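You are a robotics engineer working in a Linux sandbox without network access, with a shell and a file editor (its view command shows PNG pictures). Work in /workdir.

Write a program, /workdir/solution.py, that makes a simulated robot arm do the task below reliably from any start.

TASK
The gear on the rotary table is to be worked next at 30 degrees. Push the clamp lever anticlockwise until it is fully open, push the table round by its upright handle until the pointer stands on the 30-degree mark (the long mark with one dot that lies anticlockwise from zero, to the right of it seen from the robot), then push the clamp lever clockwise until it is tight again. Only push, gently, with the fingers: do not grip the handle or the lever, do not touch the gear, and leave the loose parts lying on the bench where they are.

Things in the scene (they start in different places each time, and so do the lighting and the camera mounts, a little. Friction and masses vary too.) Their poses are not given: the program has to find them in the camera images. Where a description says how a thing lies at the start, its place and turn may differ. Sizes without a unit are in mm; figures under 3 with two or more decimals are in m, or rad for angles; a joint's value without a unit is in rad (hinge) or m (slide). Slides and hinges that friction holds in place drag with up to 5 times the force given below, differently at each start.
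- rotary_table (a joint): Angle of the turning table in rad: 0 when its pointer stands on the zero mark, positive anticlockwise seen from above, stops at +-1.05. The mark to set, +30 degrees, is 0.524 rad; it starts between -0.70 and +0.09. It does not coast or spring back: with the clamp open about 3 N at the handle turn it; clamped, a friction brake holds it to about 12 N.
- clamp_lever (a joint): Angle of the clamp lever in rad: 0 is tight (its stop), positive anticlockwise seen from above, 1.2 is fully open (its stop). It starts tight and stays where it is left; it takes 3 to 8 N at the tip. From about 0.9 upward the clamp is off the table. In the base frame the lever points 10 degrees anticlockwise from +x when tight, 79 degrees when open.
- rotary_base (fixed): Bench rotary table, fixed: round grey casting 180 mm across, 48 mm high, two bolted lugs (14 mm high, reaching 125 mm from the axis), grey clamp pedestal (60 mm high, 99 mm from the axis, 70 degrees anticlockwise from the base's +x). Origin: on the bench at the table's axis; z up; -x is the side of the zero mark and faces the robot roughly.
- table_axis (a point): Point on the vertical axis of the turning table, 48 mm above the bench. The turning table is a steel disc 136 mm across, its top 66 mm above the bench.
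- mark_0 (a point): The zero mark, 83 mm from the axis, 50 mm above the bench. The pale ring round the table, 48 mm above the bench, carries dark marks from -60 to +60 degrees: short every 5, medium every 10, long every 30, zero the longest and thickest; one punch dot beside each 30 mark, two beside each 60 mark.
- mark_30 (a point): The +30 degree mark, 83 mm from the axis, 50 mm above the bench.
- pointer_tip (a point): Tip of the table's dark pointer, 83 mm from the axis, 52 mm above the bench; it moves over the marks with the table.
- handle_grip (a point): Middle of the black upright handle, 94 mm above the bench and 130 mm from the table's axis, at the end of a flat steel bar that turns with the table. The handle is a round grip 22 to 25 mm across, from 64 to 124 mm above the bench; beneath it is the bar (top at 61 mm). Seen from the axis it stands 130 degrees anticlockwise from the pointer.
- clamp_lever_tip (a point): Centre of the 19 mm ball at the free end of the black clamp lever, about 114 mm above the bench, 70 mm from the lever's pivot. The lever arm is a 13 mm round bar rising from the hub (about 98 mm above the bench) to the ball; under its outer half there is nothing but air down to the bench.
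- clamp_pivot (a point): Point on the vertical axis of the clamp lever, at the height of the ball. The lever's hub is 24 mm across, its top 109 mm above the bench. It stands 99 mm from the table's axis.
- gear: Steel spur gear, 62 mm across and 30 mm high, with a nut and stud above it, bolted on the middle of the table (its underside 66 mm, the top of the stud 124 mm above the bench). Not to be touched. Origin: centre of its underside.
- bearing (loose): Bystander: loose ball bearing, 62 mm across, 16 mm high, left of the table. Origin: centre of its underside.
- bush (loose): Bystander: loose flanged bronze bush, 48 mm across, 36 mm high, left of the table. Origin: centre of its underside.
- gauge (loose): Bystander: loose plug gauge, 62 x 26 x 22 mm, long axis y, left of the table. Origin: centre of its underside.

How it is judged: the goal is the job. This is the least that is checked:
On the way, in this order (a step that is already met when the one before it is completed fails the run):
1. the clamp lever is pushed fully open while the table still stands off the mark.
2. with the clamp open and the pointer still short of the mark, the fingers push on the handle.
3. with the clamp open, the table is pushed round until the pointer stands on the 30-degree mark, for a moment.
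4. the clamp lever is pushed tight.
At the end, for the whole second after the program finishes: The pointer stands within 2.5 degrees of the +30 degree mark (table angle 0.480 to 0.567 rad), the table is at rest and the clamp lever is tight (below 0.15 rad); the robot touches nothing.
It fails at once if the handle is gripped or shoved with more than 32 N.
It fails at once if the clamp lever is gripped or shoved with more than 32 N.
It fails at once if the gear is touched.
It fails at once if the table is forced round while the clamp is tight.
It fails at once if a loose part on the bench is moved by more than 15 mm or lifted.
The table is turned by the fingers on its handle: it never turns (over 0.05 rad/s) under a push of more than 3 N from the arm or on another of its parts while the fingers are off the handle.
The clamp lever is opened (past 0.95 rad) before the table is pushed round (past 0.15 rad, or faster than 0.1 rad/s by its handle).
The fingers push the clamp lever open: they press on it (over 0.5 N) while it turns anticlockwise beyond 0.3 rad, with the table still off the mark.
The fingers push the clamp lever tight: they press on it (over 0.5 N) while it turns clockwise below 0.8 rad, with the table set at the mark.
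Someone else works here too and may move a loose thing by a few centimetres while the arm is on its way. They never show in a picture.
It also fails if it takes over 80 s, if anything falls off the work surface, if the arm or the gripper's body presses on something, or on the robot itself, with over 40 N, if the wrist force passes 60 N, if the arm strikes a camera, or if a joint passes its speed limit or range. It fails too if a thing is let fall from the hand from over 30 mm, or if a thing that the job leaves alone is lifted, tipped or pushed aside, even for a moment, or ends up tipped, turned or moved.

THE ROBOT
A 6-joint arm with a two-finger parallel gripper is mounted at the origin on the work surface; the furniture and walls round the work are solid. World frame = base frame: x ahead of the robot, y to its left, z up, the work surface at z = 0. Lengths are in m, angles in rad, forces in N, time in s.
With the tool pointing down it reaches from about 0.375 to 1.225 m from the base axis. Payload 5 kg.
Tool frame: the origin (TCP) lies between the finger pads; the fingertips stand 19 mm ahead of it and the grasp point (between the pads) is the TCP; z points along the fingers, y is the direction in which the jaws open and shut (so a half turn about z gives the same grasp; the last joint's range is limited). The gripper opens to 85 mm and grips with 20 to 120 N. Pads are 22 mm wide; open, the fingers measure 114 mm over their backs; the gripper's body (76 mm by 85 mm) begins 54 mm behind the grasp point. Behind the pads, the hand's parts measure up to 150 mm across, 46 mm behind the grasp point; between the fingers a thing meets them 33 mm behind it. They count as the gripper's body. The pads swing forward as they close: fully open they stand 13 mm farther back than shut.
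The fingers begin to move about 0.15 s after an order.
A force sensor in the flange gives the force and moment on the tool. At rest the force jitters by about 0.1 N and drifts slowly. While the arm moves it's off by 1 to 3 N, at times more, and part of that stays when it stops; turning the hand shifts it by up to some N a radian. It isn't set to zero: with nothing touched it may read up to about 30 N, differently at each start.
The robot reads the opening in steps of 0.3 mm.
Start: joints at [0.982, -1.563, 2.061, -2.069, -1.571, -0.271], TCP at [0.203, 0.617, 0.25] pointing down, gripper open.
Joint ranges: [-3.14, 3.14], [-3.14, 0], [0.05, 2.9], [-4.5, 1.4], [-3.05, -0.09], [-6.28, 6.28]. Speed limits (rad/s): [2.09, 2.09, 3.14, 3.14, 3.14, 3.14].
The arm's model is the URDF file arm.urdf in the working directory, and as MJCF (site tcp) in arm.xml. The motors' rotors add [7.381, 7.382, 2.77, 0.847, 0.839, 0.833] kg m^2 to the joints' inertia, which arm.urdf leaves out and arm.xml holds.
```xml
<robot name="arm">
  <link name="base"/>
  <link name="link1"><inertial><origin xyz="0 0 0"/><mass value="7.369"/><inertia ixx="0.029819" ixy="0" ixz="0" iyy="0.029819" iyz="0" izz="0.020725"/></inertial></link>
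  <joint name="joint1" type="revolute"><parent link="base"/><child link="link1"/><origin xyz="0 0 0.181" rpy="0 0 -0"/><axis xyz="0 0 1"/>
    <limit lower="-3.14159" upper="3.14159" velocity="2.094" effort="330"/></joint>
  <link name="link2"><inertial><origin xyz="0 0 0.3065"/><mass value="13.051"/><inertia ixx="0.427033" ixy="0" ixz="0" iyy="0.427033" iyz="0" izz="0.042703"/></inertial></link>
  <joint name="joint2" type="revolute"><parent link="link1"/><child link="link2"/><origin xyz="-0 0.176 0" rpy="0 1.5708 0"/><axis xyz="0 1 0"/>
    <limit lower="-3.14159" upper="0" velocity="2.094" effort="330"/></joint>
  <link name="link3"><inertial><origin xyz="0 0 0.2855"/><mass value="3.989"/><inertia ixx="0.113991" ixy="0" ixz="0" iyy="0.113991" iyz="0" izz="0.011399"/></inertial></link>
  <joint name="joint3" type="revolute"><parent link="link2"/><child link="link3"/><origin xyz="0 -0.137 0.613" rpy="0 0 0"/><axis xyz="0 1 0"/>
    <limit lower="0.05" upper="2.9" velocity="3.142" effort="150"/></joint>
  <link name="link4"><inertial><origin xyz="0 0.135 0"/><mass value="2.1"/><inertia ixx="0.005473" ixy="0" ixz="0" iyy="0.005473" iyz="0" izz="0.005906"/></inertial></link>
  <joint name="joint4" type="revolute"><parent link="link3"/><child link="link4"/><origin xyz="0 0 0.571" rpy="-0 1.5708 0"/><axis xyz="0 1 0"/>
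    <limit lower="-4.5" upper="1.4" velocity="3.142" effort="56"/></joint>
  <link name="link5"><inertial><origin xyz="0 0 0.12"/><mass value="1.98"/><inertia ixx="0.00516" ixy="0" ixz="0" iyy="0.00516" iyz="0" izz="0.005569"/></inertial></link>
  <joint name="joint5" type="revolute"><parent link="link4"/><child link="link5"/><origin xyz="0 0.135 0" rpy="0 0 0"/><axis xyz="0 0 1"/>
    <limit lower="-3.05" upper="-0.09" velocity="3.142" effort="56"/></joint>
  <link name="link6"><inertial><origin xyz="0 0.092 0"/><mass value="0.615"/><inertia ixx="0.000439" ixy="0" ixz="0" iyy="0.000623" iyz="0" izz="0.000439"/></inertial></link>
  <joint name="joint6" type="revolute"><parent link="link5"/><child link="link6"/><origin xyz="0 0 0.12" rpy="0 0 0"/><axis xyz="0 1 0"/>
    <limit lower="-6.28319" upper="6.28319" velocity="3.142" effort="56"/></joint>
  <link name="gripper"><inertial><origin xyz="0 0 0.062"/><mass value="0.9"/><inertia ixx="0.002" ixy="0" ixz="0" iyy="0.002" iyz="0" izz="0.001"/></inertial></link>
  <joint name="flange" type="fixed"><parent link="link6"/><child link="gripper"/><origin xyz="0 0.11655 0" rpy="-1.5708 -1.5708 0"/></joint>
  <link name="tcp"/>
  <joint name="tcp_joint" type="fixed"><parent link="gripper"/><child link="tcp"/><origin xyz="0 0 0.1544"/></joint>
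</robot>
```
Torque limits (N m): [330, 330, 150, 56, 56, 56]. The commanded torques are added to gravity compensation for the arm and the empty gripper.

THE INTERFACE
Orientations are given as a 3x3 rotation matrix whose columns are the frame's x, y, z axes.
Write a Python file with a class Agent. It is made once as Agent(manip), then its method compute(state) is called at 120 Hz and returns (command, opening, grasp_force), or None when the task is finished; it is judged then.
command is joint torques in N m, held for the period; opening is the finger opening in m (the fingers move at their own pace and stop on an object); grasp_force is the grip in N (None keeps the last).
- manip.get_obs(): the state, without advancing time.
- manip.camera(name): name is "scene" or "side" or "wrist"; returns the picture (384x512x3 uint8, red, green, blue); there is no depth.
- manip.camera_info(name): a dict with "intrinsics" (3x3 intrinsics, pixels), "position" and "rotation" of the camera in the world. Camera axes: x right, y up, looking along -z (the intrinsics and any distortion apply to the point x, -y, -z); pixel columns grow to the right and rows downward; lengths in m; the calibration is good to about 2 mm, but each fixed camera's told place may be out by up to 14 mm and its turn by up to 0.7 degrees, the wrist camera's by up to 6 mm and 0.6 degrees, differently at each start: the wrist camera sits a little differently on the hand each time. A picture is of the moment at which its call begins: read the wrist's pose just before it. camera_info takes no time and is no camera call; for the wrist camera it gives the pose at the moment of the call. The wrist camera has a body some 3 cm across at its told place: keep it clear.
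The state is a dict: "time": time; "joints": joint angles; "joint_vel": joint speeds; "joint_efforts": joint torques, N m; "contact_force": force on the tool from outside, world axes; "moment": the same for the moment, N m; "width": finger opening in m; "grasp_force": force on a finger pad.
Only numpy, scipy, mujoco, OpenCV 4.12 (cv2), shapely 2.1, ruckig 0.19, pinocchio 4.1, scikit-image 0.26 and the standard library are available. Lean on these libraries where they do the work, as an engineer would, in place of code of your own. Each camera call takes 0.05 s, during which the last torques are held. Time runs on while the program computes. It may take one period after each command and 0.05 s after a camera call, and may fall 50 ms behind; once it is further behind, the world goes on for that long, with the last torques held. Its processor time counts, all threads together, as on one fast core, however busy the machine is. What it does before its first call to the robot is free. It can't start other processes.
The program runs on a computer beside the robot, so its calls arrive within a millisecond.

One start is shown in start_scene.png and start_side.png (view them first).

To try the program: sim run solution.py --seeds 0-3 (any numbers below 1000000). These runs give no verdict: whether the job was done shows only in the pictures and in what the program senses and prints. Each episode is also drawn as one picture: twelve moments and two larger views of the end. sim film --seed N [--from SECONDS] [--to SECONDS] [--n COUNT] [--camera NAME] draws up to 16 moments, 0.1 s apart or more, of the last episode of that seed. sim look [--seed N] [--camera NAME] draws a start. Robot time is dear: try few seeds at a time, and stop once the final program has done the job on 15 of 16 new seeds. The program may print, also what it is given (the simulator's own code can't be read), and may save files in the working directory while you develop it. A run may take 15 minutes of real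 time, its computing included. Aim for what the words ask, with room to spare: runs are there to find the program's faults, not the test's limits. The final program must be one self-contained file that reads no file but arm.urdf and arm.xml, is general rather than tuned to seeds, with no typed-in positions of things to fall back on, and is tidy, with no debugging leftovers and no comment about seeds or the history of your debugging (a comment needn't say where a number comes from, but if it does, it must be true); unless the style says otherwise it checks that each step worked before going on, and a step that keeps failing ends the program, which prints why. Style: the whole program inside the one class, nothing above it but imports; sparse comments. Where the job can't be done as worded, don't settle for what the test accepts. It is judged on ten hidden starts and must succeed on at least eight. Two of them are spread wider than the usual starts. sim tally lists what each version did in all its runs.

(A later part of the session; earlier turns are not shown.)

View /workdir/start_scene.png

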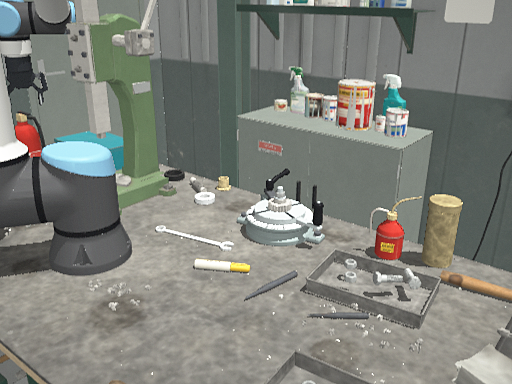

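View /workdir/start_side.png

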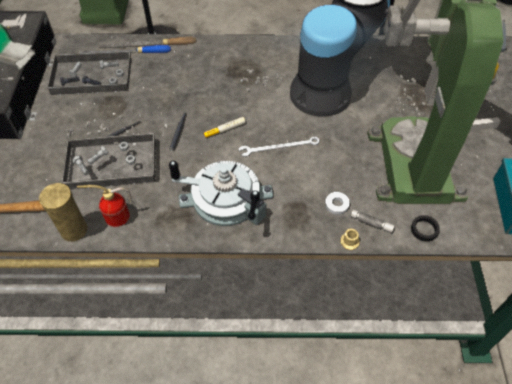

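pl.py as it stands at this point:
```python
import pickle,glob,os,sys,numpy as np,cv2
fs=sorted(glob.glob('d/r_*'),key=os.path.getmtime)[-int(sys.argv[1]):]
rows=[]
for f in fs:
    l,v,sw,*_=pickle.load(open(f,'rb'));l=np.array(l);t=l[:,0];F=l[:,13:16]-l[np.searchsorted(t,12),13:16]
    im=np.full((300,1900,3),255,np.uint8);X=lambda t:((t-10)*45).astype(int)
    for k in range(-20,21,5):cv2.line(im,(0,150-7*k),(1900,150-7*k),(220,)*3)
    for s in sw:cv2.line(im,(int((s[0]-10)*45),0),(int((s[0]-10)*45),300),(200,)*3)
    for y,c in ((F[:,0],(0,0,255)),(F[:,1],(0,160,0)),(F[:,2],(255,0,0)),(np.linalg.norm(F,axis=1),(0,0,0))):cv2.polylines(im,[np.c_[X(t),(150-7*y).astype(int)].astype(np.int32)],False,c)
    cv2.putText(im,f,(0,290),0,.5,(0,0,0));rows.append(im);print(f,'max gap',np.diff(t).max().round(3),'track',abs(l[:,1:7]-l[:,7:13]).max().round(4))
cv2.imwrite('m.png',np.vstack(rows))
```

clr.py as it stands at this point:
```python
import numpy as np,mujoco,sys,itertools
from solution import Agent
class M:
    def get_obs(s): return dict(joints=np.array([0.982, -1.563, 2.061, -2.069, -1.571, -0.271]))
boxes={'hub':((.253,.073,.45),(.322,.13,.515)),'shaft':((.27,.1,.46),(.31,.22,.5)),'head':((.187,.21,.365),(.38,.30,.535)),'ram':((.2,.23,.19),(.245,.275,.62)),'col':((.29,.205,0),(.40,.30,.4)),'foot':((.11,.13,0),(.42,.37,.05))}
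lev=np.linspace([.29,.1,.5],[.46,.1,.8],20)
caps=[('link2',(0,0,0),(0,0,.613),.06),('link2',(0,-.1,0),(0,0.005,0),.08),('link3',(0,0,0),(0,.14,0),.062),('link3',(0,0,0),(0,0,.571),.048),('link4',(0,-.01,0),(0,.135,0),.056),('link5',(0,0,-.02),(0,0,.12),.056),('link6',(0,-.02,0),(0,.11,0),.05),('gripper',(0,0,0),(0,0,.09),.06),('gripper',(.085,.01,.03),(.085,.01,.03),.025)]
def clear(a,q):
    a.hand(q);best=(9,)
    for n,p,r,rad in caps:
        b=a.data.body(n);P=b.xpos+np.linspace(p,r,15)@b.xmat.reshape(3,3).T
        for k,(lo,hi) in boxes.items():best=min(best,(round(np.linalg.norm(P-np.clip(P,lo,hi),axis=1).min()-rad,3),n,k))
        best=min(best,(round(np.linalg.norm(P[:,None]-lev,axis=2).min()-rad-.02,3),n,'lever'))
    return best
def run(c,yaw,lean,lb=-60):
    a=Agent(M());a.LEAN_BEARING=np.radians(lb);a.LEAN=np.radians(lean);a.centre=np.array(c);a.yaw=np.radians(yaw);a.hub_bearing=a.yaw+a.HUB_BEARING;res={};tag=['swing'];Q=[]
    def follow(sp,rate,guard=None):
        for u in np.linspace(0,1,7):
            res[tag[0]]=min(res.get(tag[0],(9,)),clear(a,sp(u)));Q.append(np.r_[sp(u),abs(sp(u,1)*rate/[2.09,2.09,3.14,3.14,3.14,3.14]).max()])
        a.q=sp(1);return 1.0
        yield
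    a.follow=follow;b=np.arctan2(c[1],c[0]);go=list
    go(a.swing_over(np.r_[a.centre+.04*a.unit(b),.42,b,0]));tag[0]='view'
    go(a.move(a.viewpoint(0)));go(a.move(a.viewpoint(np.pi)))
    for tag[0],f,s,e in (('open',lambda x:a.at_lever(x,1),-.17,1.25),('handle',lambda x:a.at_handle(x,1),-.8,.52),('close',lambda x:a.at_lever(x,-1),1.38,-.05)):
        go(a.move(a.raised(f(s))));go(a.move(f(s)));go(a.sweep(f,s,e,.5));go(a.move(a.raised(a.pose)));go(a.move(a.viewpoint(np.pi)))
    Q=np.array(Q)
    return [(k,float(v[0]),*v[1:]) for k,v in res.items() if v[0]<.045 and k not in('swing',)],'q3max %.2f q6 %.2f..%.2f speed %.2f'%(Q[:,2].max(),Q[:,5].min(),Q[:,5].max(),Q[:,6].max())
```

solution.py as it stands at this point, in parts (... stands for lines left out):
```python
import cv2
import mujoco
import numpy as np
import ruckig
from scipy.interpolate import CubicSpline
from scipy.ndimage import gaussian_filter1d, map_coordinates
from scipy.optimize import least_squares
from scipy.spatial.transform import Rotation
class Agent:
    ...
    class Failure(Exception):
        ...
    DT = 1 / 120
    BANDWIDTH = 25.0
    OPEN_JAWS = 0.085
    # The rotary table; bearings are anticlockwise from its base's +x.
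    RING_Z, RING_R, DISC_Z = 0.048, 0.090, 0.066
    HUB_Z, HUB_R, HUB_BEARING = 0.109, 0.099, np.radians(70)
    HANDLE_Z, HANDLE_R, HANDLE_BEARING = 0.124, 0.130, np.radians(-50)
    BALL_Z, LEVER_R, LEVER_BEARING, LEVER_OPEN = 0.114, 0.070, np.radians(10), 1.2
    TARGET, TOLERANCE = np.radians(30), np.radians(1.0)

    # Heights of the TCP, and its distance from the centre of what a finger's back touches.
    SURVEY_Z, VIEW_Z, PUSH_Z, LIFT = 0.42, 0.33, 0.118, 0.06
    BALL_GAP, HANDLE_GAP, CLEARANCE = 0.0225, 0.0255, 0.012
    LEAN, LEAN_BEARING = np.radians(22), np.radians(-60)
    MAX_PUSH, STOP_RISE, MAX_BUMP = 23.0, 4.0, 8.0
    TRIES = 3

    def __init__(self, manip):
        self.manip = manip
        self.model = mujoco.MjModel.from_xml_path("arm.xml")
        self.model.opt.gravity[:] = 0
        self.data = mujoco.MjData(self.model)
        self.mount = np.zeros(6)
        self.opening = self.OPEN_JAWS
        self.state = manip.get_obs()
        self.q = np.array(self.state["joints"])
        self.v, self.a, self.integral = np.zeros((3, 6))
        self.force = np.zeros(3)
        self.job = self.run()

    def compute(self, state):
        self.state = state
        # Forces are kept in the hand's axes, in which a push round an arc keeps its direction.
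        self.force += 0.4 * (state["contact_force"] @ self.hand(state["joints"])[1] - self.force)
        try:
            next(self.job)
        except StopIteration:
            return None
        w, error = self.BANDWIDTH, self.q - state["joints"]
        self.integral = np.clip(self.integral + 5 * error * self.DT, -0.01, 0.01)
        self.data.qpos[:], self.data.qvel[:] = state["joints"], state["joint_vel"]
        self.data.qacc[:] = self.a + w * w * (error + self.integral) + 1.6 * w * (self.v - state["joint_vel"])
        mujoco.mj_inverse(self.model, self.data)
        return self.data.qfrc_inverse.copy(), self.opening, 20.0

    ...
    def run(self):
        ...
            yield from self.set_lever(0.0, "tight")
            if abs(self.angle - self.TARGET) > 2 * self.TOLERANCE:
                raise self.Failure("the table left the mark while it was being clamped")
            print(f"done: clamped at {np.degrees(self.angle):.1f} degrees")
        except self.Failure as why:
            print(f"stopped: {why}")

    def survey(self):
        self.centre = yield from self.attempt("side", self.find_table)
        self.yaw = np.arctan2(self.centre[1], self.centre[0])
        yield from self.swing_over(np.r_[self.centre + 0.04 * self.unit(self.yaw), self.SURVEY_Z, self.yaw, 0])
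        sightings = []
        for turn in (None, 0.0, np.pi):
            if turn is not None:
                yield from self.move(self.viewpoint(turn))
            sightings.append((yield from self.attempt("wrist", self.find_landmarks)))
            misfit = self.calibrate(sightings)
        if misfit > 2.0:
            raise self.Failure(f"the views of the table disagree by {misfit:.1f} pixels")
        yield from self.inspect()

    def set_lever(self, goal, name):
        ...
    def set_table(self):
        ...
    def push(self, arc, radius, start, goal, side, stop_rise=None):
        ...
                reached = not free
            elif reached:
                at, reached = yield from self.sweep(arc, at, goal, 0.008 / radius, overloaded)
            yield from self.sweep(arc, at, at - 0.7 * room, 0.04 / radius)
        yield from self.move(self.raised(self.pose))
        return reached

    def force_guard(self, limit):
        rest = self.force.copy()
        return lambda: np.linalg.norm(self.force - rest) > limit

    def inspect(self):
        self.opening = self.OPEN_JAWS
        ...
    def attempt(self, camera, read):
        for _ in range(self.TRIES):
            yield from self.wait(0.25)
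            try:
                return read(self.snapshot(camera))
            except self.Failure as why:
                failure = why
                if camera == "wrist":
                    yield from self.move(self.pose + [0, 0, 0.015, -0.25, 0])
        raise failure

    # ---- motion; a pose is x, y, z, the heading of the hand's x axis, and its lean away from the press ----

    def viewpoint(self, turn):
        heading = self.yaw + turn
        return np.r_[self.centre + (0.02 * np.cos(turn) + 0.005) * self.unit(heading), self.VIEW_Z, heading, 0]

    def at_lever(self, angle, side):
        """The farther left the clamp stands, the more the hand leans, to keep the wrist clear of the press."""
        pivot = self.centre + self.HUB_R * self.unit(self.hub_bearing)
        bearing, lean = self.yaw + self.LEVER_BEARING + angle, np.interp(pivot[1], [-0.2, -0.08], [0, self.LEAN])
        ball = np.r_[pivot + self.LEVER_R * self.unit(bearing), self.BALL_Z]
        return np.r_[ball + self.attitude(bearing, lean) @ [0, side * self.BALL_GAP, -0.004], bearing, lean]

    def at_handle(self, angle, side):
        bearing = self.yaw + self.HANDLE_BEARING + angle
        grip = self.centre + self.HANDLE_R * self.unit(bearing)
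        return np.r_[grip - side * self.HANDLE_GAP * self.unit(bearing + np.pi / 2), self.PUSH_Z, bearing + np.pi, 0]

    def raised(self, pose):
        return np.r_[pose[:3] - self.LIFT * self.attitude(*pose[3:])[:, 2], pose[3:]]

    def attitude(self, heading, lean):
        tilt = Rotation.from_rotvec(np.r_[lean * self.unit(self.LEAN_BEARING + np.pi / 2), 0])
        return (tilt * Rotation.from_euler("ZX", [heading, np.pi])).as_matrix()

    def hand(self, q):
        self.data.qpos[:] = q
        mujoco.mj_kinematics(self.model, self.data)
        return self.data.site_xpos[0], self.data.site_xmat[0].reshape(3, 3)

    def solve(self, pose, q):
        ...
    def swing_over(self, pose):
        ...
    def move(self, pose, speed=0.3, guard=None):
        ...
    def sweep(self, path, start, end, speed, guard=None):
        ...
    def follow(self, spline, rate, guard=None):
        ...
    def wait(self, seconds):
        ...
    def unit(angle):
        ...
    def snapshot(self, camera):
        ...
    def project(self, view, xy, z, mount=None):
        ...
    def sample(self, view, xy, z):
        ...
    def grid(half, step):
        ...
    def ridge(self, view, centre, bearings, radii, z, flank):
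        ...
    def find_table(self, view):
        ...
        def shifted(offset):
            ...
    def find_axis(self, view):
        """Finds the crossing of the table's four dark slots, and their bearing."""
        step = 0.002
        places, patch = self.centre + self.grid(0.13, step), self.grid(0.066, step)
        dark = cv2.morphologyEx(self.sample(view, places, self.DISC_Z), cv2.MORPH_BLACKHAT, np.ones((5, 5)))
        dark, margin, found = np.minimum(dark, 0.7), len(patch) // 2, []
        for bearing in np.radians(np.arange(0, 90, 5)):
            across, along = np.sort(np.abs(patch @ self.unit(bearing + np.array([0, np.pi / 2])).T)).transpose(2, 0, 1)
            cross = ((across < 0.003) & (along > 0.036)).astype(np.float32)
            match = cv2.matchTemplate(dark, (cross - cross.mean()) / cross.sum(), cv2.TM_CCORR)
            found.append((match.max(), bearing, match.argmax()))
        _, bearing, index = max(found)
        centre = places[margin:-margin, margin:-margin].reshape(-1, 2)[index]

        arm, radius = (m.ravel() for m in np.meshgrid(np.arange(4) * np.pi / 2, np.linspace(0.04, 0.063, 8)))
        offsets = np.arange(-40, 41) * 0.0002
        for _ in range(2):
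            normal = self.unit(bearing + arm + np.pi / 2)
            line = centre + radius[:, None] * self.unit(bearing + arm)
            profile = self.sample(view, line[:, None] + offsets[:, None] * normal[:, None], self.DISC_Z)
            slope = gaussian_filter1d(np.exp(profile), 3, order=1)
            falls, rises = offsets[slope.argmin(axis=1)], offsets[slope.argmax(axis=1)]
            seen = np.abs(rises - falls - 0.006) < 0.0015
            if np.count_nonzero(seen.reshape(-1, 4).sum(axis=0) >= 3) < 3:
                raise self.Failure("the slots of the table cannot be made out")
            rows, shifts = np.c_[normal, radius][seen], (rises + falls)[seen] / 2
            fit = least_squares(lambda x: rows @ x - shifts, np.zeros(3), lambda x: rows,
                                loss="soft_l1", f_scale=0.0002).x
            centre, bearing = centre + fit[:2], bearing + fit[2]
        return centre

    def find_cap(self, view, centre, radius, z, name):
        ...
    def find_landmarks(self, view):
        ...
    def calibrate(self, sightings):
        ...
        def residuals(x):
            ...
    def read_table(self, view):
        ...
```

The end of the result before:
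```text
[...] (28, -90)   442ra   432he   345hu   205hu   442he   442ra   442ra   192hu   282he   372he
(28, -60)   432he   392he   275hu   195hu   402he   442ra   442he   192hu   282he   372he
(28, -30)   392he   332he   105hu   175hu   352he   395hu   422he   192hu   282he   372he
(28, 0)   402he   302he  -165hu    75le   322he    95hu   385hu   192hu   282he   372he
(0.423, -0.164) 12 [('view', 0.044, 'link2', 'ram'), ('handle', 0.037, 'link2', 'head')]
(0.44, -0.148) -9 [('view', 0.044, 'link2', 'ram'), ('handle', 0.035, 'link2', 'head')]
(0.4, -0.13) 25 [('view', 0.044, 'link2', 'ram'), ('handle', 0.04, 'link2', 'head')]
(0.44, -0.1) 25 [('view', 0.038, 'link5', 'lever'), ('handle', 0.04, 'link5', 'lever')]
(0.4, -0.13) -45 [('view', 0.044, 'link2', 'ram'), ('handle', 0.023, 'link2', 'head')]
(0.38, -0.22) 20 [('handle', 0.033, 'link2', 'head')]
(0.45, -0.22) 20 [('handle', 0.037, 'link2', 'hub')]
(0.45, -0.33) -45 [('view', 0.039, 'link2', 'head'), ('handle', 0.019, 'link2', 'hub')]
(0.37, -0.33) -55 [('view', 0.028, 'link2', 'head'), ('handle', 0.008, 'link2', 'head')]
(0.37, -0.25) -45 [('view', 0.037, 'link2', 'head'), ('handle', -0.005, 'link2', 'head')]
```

```bash
cd /workdir; python3 - <<'E'
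s=open('solution.py').read()
def rep(a,b):
    global s
    assert a in s,a
    s=s.replace(a,b)
rep("np.radians(22), np.radians(-60)","np.radians(28), np.radians(-75)")
rep("[-0.2, -0.08]","[-0.2, -0.03]")
a=s.index("    def at_handle");b=s.index("    def raised(")
s=s[:a]+'''    def at_handle(self, angle, side):
        """Close to the robot the hand leans out, or the upper arm would tip back against the press."""
        bearing = self.yaw + self.HANDLE_BEARING + angle
        grip = self.centre + self.HANDLE_R * self.unit(bearing)
        heading, lean = bearing + np.pi, np.interp(np.linalg.norm(grip), [0.44, 0.52], [self.LEAN / 2, 0])
        return np.r_[grip - side * self.HANDLE_GAP * self.unit(bearing + np.pi / 2), self.PUSH_Z, heading, lean]

'''+s[b:]
open('solution.py','w').write(s)
E
python3 - <<'E'
from clr import *
for c,y in [((.423,-.164),12),((.40,-.13),25),((.44,-.10),25),((.40,-.13),-45),((.45,-.33),-45),((.37,-.33),-55),((.37,-.25),-45),((.397,-.296),-43),((.46,-.36),10)]:print(c,y,run(c,y,28,-75))
a=Agent(M());q=a.q;e=np.array([q[0]+.07,-np.pi/2,.6,-.6,-np.pi/2,q[5]]);print([clear(a,q+(e-q)*u)[0] for u in (0,.02,.05,.1,.2)])
f=e.copy();f[0]=-.9;print(min(clear(a,e+(f-e)*u) for u in np.linspace(0,1,50)))
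E
cat solution.py wrap.txt > dbg.py; sim run dbg.py --seeds 29,21,43; python3 pl.py 3
```

View /workdir/m.png

```text
(0.423, -0.164) 12 ([('view', 0.044, 'link2', 'ram'), ('open', 0.044, 'link2', 'ram'), ('handle', 0.037, 'link2', 'head'), ('close', 0.044, 'link2', 'ram')], 'q3max 2.52 q6 -4.09..-0.27 speed 0.69')
(0.4, -0.13) 25 ([('view', 0.044, 'link2', 'ram'), ('open', 0.034, 'link5', 'hub'), ('handle', 0.04, 'link2', 'head'), ('close', 0.032, 'link5', 'hub')], 'q3max 2.59 q6 -4.28..-0.27 speed 0.66')
(0.44, -0.1) 25 ([('view', 0.038, 'link5', 'lever'), ('open', 0.026, 'link5', 'hub'), ('handle', 0.04, 'link5', 'lever'), ('close', 0.02, 'link5', 'hub')], 'q3max 2.55 q6 -4.17..-0.27 speed 0.65')
(0.4, -0.13) -45 ([('view', 0.044, 'link2', 'ram'), ('open', 0.043, 'link2', 'head'), ('handle', 0.018, 'link2', 'head'), ('close', 0.043, 'link2', 'head')], 'q3max 2.58 q6 -3.10..0.05 speed 0.74')
(0.45, -0.33) -45 ([('view', 0.039, 'link2', 'head'), ('open', 0.019, 'link2', 'hub'), ('handle', 0.019, 'link2', 'hub'), ('close', 0.022, 'link2', 'hub')], 'q3max 2.42 q6 -3.30..-0.03 speed 0.76')
(0.37, -0.33) -55 ([('view', 0.028, 'link2', 'head'), ('open', 0.028, 'link2', 'head'), ('handle', 0.018, 'link2', 'head'), ('close', 0.028, 'link2', 'head')], 'q3max 2.46 q6 -3.26..0.01 speed 0.77')
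(0.37, -0.25) -45 ([('view', 0.037, 'link2', 'head'), ('open', 0.037, 'link2', 'head'), ('handle', 0.013, 'link2', 'head'), ('close', 0.037, 'link2', 'head')], 'q3max 2.48 q6 -3.34..-0.04 speed 0.79')
(0.397, -0.296) -43 ([('view', 0.036, 'link2', 'head'), ('open', 0.036, 'link2', 'head'), ('handle', 0.022, 'link2', 'head'), ('close', 0.036, 'link2', 'head')], 'q3max 2.46 q6 -3.38..-0.09 speed 0.77')
(0.46, -0.36) 10 ([('view', 0.039, 'link2', 'head'), ('open', 0.039, 'link2', 'head'), ('handle', 0.008, 'link2', 'hub'), ('close', 0.039, 'link2', 'head')], 'q3max 2.47 q6 -4.26..-0.27 speed 0.74')
[np.float64(0.006), np.float64(0.006), np.float64(0.01), np.float64(0.025), np.float64(0.069)]
(np.float64(0.044), 'link2', 'ram')
seed 29: ran (44.67 s)
  peaks (forces smoothed over 0.04 s; joint_speed as a share of its limit): {'wrist_N': 10.11, 'joint_speed': 0.68}
  printed:
    cal 0.34 [ 0.423  -0.1644] [-0.0009  0.0041 -0.0022 -0.001  -0.0025 -0.0012]
    t=10.1 yaw 12.10 (hub 12.20) angle -1.92 lever 0.015
      stopped at 1.184 of 1.143->1.314
    t=21.7 yaw 12.10 (hub 12.20) angle -1.95 lever 1.200
    t=31.5 yaw 12.10 (hub 12.20) angle 30.48 lever 1.200
      stopped at -0.020 of 0.057->-0.114
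    t=43.3 yaw 12.10 (hub 12.20) angle 30.47 lever 0.000
    done: clamped at 30.5 degrees
seed 21: ran (46.68 s)
  peaks (forces smoothed over 0.04 s; joint_speed as a share of its limit): {'wrist_N': 10.19, 'joint_speed': 0.77}
  printed:
    cal 0.21 [ 0.3969 -0.296 ] [-0.0001 -0.0009 -0.0025 -0.0017  0.0043  0.0013]
    t=10.2 yaw -42.70 (hub -42.70) angle -29.99 lever 0.008
      stopped at 1.199 of 1.143->1.314
    t=22.0 yaw -42.70 (hub -42.70) angle -29.99 lever 1.205
    t=33.6 yaw -42.70 (hub -42.70) angle 30.18 lever 1.205
      stopped at -0.010 of 0.057->-0.114
    t=45.3 yaw -42.70 (hub -42.70) angle 30.19 lever 0.000
    done: clamped at 30.2 degrees
seed 43: ran (46.33 s)
  peaks (forces smoothed over 0.04 s; joint_speed as a share of its limit): {'wrist_N': 10.99, 'joint_speed': 0.74}
  printed:
    cal 0.25 [ 0.3878 -0.3406] [-0.0001 -0.0029 -0.0028 -0.0051  0.0022  0.0004]
    t=10.2 yaw -9.36 (hub -9.36) angle -26.10 lever 0.038
      stopped at 1.211 of 1.143->1.314
    t=22.1 yaw -9.36 (hub -9.36) angle -26.09 lever 1.200
    t=33.4 yaw -9.36 (hub -9.36) angle 29.85 lever 1.200
      stopped at 0.001 of 0.057->-0.114
    t=45.0 yaw -9.36 (hub -9.36) angle 29.86 lever -0.002
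    done: clamped at 29.9 degrees
seed 21 drawn, picture: /workdir/pics/film_14_21.png
seed 29 drawn, picture: /workdir/pics/film_14_29.png
seed 43 drawn, picture: /workdir/pics/film_14_43.png
3 run
d/r_0.4230_-0.1644.pkl max gap 0.058 track 0.0033
d/r_0.3969_-0.2960.pkl max gap 0.058 track 0.0034
d/r_0.3878_-0.3406.pkl max gap 0.058 track 0.003
```

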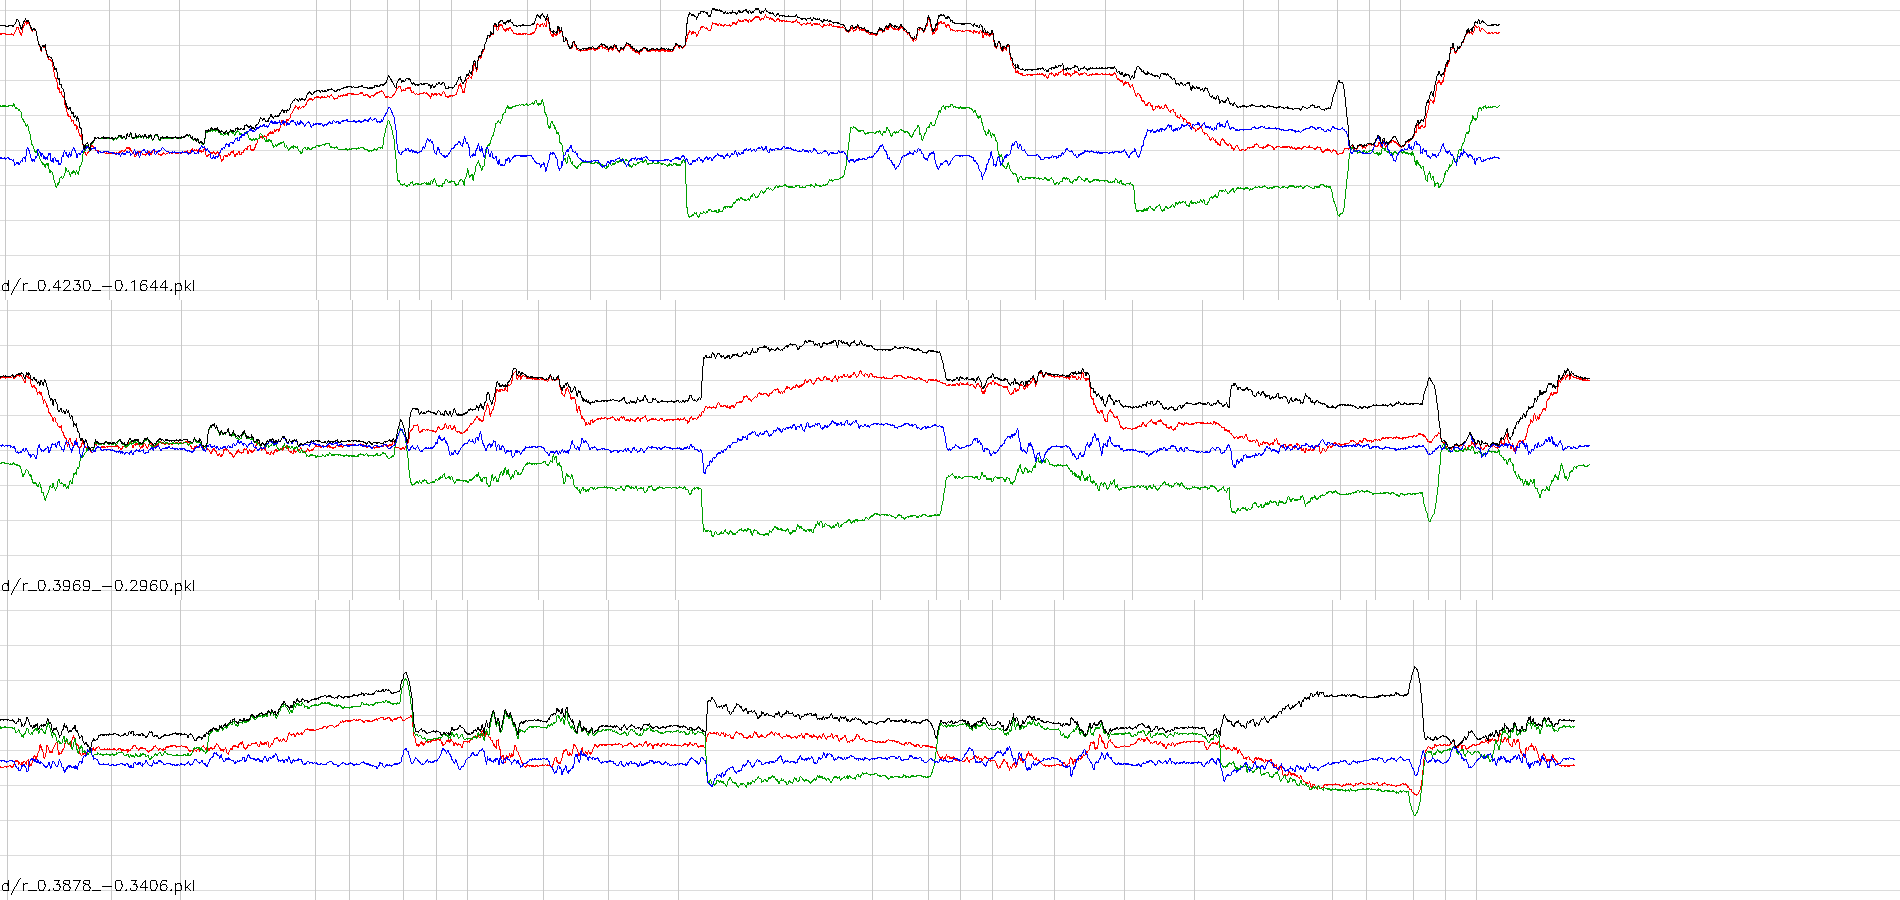

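```bash
cd /workdir; python3 - <<'E'
from clr import *
import glob,os,pickle
a=Agent(M())
for f in sorted(glob.glob('d/r_*'),key=os.path.getmtime)[-3:]:
    l=np.array(pickle.load(open(f,'rb'))[0]);R=[];P=[]
    for x in l: p,r=a.hand(x[1:7]);R.append(r.copy());P.append(p[2])
    R=np.array(R);A=np.concatenate([R.transpose(0,2,1),np.tile(np.eye(3),(len(R),1,1))],2);F=l[:,13:16]
    fit=(l[:,0]>5.5)&(l[:,0]<10.2);free=(np.array(P)>.14)&(l[:,0]>10)
    b=np.linalg.lstsq(A[fit].reshape(-1,6),F[fit].ravel(),rcond=.02)[0];e=np.linalg.norm(A@b-F,axis=1)
    print(b.round(1),np.percentile(e[free],[50,95,100]).round(1))
E
python3 - <<'E'
s=open('solution.py').read()
def rep(a,b):
    global s
    assert a in s,a
    s=s.replace(a,b)
a=s.index("    def at_lever");b=s.index("    def raised(")
s=s[:a]+'''    def at_lever(self, angle, side):
        """The farther left the clamp stands, the more the hand leans, to keep the wrist clear of the press."""
        bearing = self.yaw + self.LEVER_BEARING + angle
        pivot = self.centre + self.HUB_R * self.unit(self.hub_bearing)
        ball = pivot + self.LEVER_R * self.unit(bearing)
        lean = np.interp(pivot[1], [-0.2, -0.03], [0, self.LEAN]) + min(self.reach_lean(ball), 0)
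        place = np.r_[ball, self.BALL_Z] + self.attitude(bearing, lean) @ [0, side * self.BALL_GAP, -0.004]
        return np.r_[place, bearing, lean]

    def at_handle(self, angle, side):
        bearing = self.yaw + self.HANDLE_BEARING + angle
        grip = self.centre + self.HANDLE_R * self.unit(bearing)
        place = grip - side * self.HANDLE_GAP * self.unit(bearing + np.pi / 2)
        return np.r_[place, self.PUSH_Z, bearing + np.pi, self.reach_lean(grip)]

    def reach_lean(self, place):
        """Leans out when near and in when far, so that the upper arm does not tip against the press."""
        return np.interp(np.linalg.norm(place), [0.44, 0.52, 0.66, 0.74], [self.LEAN / 2, 0, 0, -self.LEAN / 2])

'''+s[b:]
rep("self.centre + 0.04 *","self.centre + 0.05 *");rep("= 0.42, 0.33","= 0.45, 0.33");rep("[0, 0, 0.015, -0.25, 0]","[0, 0, 0.025, -0.25, 0]")
open('solution.py','w').write(s)
E
sed -i "s/a.centre+.04\*a.unit(b),.42/a.centre+.05*a.unit(b),.45/; s/k not in('swing',)/v[0]>-9/; s/for u in np.linspace(0,1,7):/for u in np.linspace(0,1,7)[2*(len(Q)==0):]:/" clr.py
python3 - <<'E'
from clr import *
for c,y in [((.44,-.10),25),((.40,-.11),-25),((.45,-.33),-45),((.47,-.36),-45),((.46,-.36),10),((.47,-.36),-15),((.47,-.25),-45),((.47,-.15),-45),((.47,-.2),15)]:print(c,y,run(c,y,28,-75))
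E
```

```text
[-8.5 -0.3 -0.6  5.4  3.5  0.6] [1.4 2.3 3.3]
[-4.4  2.2 -0.2  1.1  1.1  0.2] [0.8 1.9 3. ]
[ 1.5  1.7 -0.6  1.8  0.6  0.6] [0.8 2.  2.7]
(0.44, -0.1) 25 ([('swing', 0.044, 'link2', 'head'), ('view', 0.038, 'link5', 'lever'), ('open', 0.026, 'link5', 'hub'), ('handle', 0.04, 'link5', 'lever'), ('close', 0.02, 'link5', 'hub')], 'q3max 2.55 q6 -4.17..-0.27 speed 0.65')
(0.4, -0.11) -25 ([('swing', 0.043, 'link2', 'head'), ('view', 0.044, 'link2', 'ram'), ('open', 0.043, 'link2', 'head'), ('handle', 0.024, 'link2', 'head'), ('close', 0.044, 'link2', 'ram')], 'q3max 2.54 q6 -3.40..-0.25 speed 0.71')
(0.45, -0.33) -45 ([('swing', 0.04, 'link2', 'head'), ('view', 0.039, 'link2', 'head'), ('open', 0.022, 'link2', 'hub'), ('handle', 0.019, 'link2', 'hub'), ('close', 0.025, 'link2', 'hub')], 'q3max 2.42 q6 -3.30..-0.02 speed 0.76')
(0.47, -0.36) -45 ([('swing', 0.041, 'link2', 'head'), ('view', 0.04, 'link2', 'head'), ('open', 0.014, 'link2', 'hub'), ('handle', 0.017, 'link2', 'hub'), ('close', 0.015, 'link2', 'hub')], 'q3max 2.36 q6 -3.30..-0.01 speed 0.75')
(0.46, -0.36) 10 ([('swing', 0.04, 'link2', 'head'), ('view', 0.039, 'link2', 'head'), ('open', 0.039, 'link2', 'head'), ('handle', 0.01, 'link2', 'hub'), ('close', 0.039, 'link2', 'head')], 'q3max 2.47 q6 -4.26..-0.27 speed 0.74')
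(0.47, -0.36) -15 ([('swing', 0.041, 'link2', 'head'), ('view', 0.04, 'link2', 'head'), ('open', 0.026, 'link2', 'hub'), ('handle', 0.01, 'link2', 'hub'), ('close', 0.038, 'link2', 'hub')], 'q3max 2.34 q6 -3.82..-0.27 speed 0.75')
(0.47, -0.25) -45 ([('swing', 0.043, 'link2', 'head'), ('open', 0.037, 'link2', 'hub'), ('handle', 0.027, 'link2', 'hub'), ('close', 0.039, 'link2', 'hub')], 'q3max 2.46 q6 -3.18..0.08 speed 0.76')
(0.47, -0.15) -45 ([('swing', 0.044, 'link2', 'head'), ('view', 0.044, 'link2', 'ram'), ('open', 0.038, 'link2', 'head'), ('handle', 0.032, 'link2', 'head'), ('close', 0.038, 'link2', 'head')], 'q3max 2.48 q6 -3.03..0.12 speed 0.73')
(0.47, -0.2) 15 ([('swing', 0.043, 'link2', 'head'), ('view', 0.044, 'link2', 'ram'), ('open', 0.043, 'link2', 'head'), ('handle', 0.038, 'link2', 'hub'), ('close', 0.044, 'link2', 'ram')], 'q3max 2.47 q6 -4.13..-0.27 speed 0.70')
```

```bash
cd /workdir; python3 - <<'E'
import clr,numpy as np
cs=[((.46,-.36),10),((.47,-.36),-15),((.47,-.36),-45),((.48,-.38),-15)]
for L in (0,14):
  clr.Agent.reach_lean=lambda s,p:np.interp(np.linalg.norm(p),[.44,.52,.66,.74],[s.LEAN/2,0,0,-np.radians(L)])
  print(L,[min(x[1] for x in clr.run(c,y,28,-75)[0]) for c,y in cs])
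E
python3 - <<'E'
s=open('solution.py').read()
def rep(a,b):
    global s
    assert a in s,a
    s=s.replace(a,b)
rep('''        # Forces are kept in the hand's axes, in which a push round an arc keeps its direction.
        self.force += 0.4 * (state["contact_force"] @ self.hand(state["joints"])[1] - self.force)
''','''        self.force += 0.4 * (state["contact_force"] - self.offset_basis() @ self.force_offset - self.force)
''')
rep("self.force = np.zeros(3)","self.force, self.force_offset = np.zeros(3), np.zeros(6)")
rep("sightings = []","sightings, bases, forces = [], [], []")
rep('''            misfit = self.calibrate(sightings)
''','''            bases.append(self.offset_basis())
            forces.append(self.force.copy())
            misfit = self.calibrate(sightings)
        self.force_offset = np.linalg.lstsq(np.vstack(bases), np.concatenate(forces), rcond=0.1)[0]
''')
rep('''    def force_guard(''','''    def offset_basis(self):
        """The force sensor's offset has a part fixed in the world and a part that turns with the hand."""
        return np.c_[np.eye(3), self.hand(self.state["joints"])[1]]

    def force_guard(''')
open('solution.py','w').write(s)
E
```

```text
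0 [0.008, 0.01, 0.008, 0.011]
14 [0.01, 0.01, 0.014, 0.008]
```

```bash
cd /workdir; python3 - <<'E'
s=open('solution.py').read()
def rep(a,b):
    global s
    assert a in s,a
    s=s.replace(a,b)
rep(" + min(self.reach_lean(ball), 0)","")
a=s.index("    def at_handle");b=s.index("    def raised(")
s=s[:a]+'''    def at_handle(self, angle, side):
        """Close to the robot the hand leans out, or the upper arm would tip back against the press."""
        bearing = self.yaw + self.HANDLE_BEARING + angle
        grip = self.centre + self.HANDLE_R * self.unit(bearing)
        lean = np.interp(np.linalg.norm(grip), [0.44, 0.52], [self.LEAN / 2, 0])
        place = grip - side * self.HANDLE_GAP * self.unit(bearing + np.pi / 2)
        return np.r_[place, self.PUSH_Z, bearing + np.pi, lean]

'''+s[b:]
rep("slots, and their bearing.","slots.")
rep("    # Heights of the TCP, and its distance from the centre of what a finger's back touches.\n","    # A gap is the TCP's distance from the centre of what the back of a shut finger touches.\n")
rep("    def survey(self):\n","    def survey(self):\n        \"\"\"Looks from opposite sides, which shows up the wrist camera's and the force sensor's errors.\"\"\"\n")
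open('solution.py','w').write(s)
E
cat solution.py wrap.txt > dbg.py; sim run dbg.py --seeds 100-103; python3 pl.py 4
```

View /workdir/m.png

```text
seed 100: ran (44.28 s)
  peaks (forces smoothed over 0.04 s; joint_speed as a share of its limit): {'wrist_N': 10.22, 'joint_speed': 0.75}
  printed:
    cal 0.34 [ 0.4197 -0.2844] [ 0.0003  0.0041 -0.0002 -0.0012  0.0012  0.0021]
    t=10.2 yaw -6.16 (hub -6.16) angle 5.02 lever 0.020
      stopped at 1.211 of 1.143->1.314
    t=22.1 yaw -6.16 (hub -6.16) angle 5.01 lever 1.205
    t=31.4 yaw -6.16 (hub -6.16) angle 29.95 lever 1.205
      stopped at 0.001 of 0.057->-0.114
    t=42.9 yaw -6.16 (hub -6.16) angle 29.95 lever 0.000
    done: clamped at 29.9 degrees
seed 101: ran (46.08 s)
  peaks (forces smoothed over 0.04 s; joint_speed as a share of its limit): {'wrist_N': 9.88, 'joint_speed': 0.75}
  printed:
    cal 0.25 [ 0.4249 -0.314 ] [-0.0002  0.0022 -0.0014  0.0038  0.0017 -0.0025]
    t=10.2 yaw -19.84 (hub -19.94) angle -22.37 lever 0.013
      stopped at 1.195 of 1.143->1.314
    t=21.9 yaw -19.84 (hub -19.94) angle -22.40 lever 1.205
    t=33.0 yaw -19.84 (hub -19.94) angle 30.29 lever 1.205
      stopped at -0.011 of 0.057->-0.114
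    t=44.7 yaw -19.84 (hub -19.94) angle 30.30 lever -0.002
    done: clamped at 30.3 degrees
seed 102: ran (44.53 s)
  peaks (forces smoothed over 0.04 s; joint_speed as a share of its limit): {'wrist_N': 10.62, 'joint_speed': 0.68}
  printed:
    cal 0.33 [ 0.4167 -0.1819] [ 0.0015 -0.0035  0.0039 -0.0001  0.0048 -0.0006]
    t=10.2 yaw 16.06 (hub 15.96) angle 1.64 lever 0.005
      stopped at 1.198 of 1.143->1.314
    t=22.0 yaw 15.96 (hub 15.96) angle 1.80 lever 1.205
    t=31.5 yaw 15.96 (hub 15.96) angle 30.30 lever 1.205
      stopped at -0.007 of 0.057->-0.114
    t=43.2 yaw 15.96 (hub 15.96) angle 30.29 lever 0.000
    done: clamped at 30.3 degrees
seed 103: ran (46.55 s)
  peaks (forces smoothed over 0.04 s; joint_speed as a share of its limit): {'wrist_N': 10.36, 'joint_speed': 0.73}
  printed:
    cal 0.25 [ 0.4522 -0.2635] [-0.003   0.0018 -0.0001  0.0035  0.0005 -0.0006]
    t=10.1 yaw -1.42 (hub -1.42) angle -28.67 lever 0.000
      stopped at 1.209 of 1.143->1.314
    t=22.1 yaw -1.42 (hub -1.42) angle -28.68 lever 1.200
    t=33.6 yaw -1.42 (hub -1.42) angle 29.88 lever 1.200
      stopped at -0.000 of 0.057->-0.114
    t=45.2 yaw -1.52 (hub -1.42) angle 30.02 lever 0.000
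    done: clamped at 30.0 degrees
seed 100 drawn, picture: /workdir/pics/film_18_100.png
seed 101 drawn, picture: /workdir/pics/film_18_101.png
seed 102 drawn, picture: /workdir/pics/film_18_102.png
seed 103 drawn, picture: /workdir/pics/film_18_103.png
4 run
d/r_0.4167_-0.1819.pkl max gap 0.058 track 0.0025
d/r_0.4197_-0.2844.pkl max gap 0.058 track 0.0033
d/r_0.4522_-0.2635.pkl max gap 0.058 track 0.0029
d/r_0.4249_-0.3140.pkl max gap 0.058 track 0.0032
```

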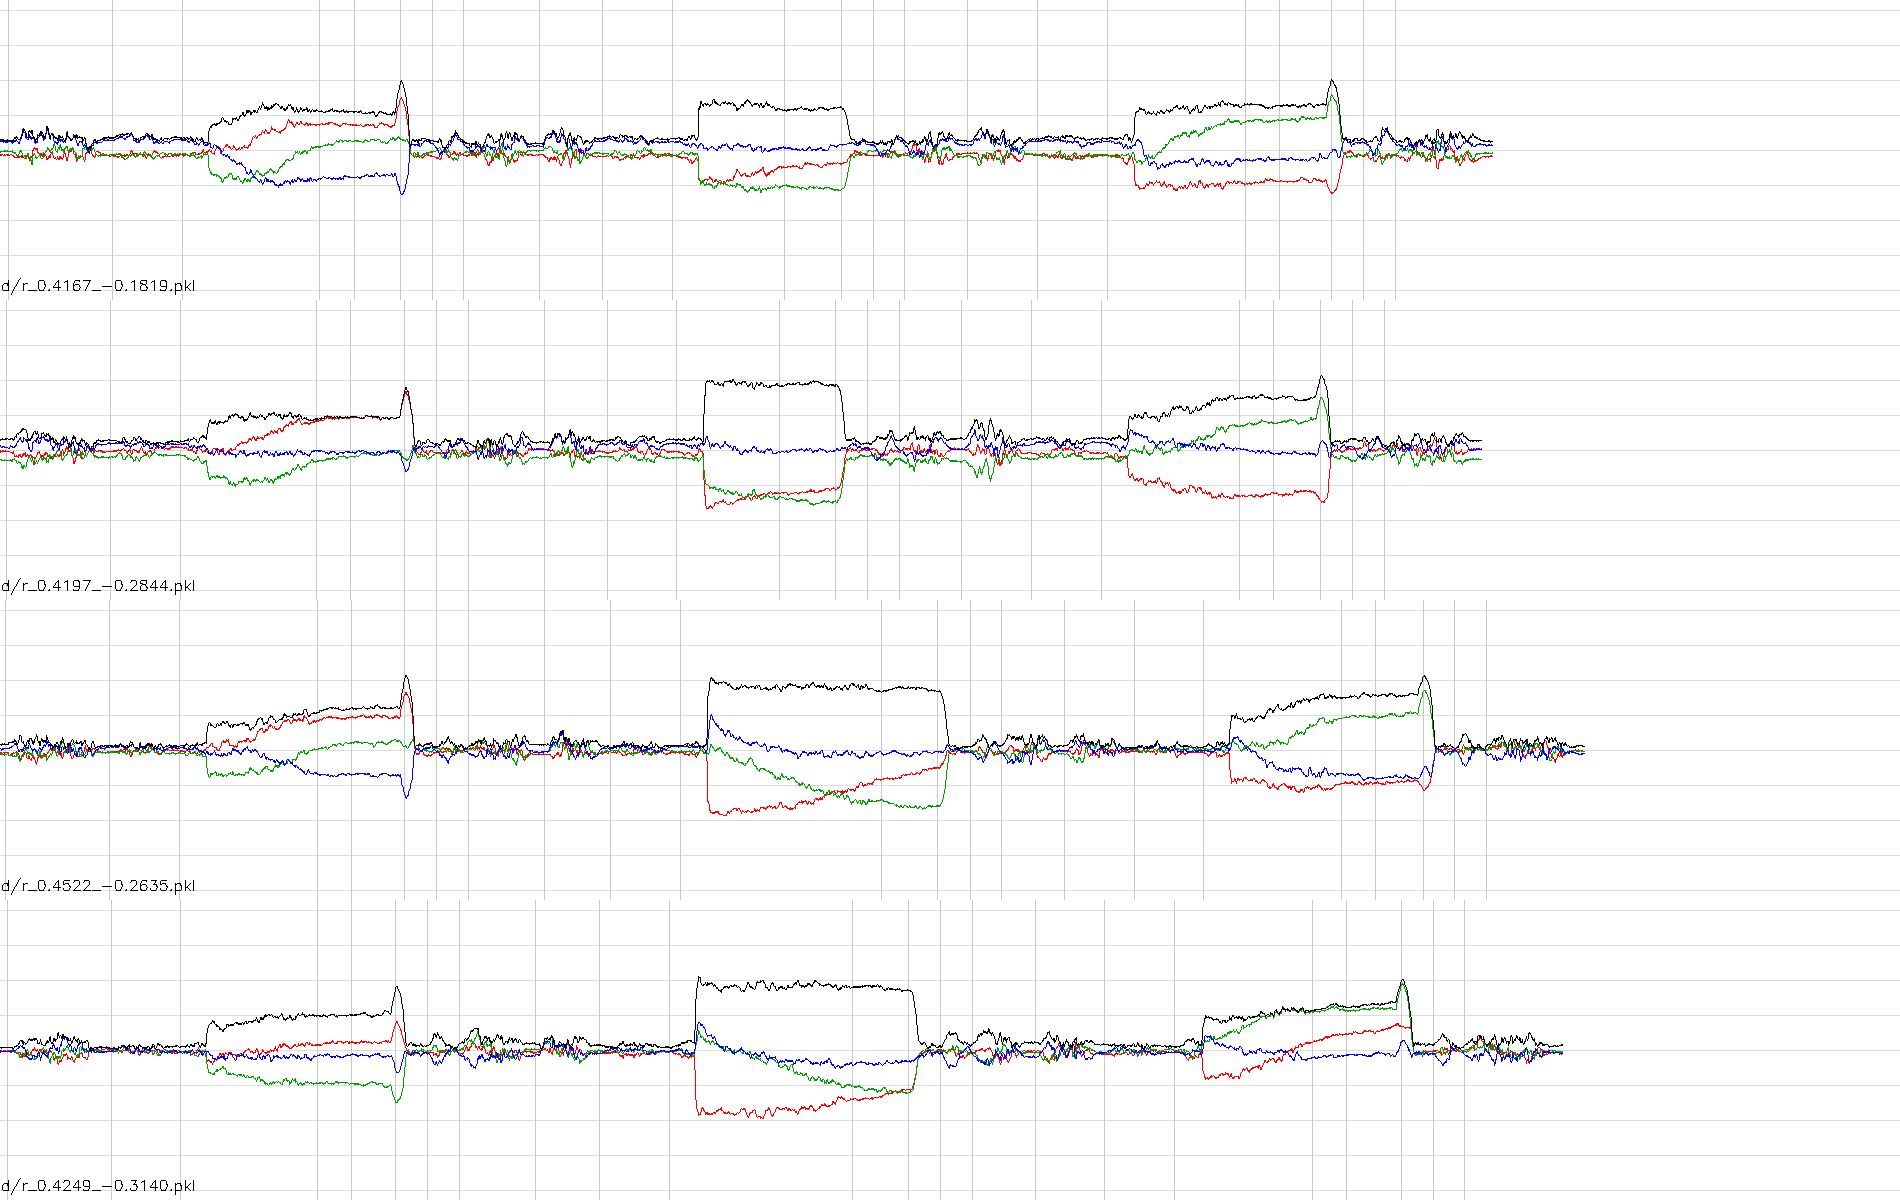

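```bash
cd /workdir; python3 - <<'E'
import glob,os,pickle,numpy as np
np.set_printoptions(precision=4,suppress=True,linewidth=200)
l=np.array(pickle.load(open(sorted(glob.glob('d/r_*'),key=os.path.getmtime)[-1],'rb'))[0])
print(np.c_[l[:,0],np.linalg.norm(l[:,13:16],axis=1),l[:,16:]][1300::150])
E
sim film --seed 101 --from 16 --to 28 --n 4 --camera wrist
```

```text
[[11.0833  1.1893  0.      0.    ]
 [12.3333  0.164   0.      0.    ]
 [13.5833  0.5216  0.      0.    ]
 [14.8333  3.4045 -0.      1.4498]
 [16.0833  4.5377 -0.      1.8194]
 [17.3333  4.7702 -0.      1.7561]
 [18.5833  5.3494 -0.      1.7623]
 [19.8333  1.3874  0.      0.    ]
 [21.0833  1.6352  0.0849  0.    ]
 [22.3833  0.6853  0.0461  0.    ]
 [23.6333  0.5509  0.      0.    ]
 [24.8833  0.4274  0.      0.    ]
 [26.1333  9.262  -0.      4.0553]
 [27.3833  9.1397 -0.      4.0187]
 [28.6333  8.5887 -0.      3.8907]
 [29.8833  8.6313 -0.      3.8475]
 [31.1333  1.8906  0.      0.    ]
 [32.3833  1.7194  0.0849  0.    ]
 [33.6833  1.3174  0.0145  0.    ]
 [34.9333  1.0067  0.      0.    ]
 [36.1833  0.4931  0.      0.    ]
 [37.4333  4.8353 -0.      1.9218]
 [38.6833  5.6785 -0.      2.7939]
 [39.9333  6.1187 -0.      2.9634]
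 [41.1833 10.1539 -0.      4.8559]
 [42.4333  0.4259  0.      0.    ]
 [43.6833  1.4652  0.0849  0.    ]]
picture: /workdir/pics/part_3_101.png
```

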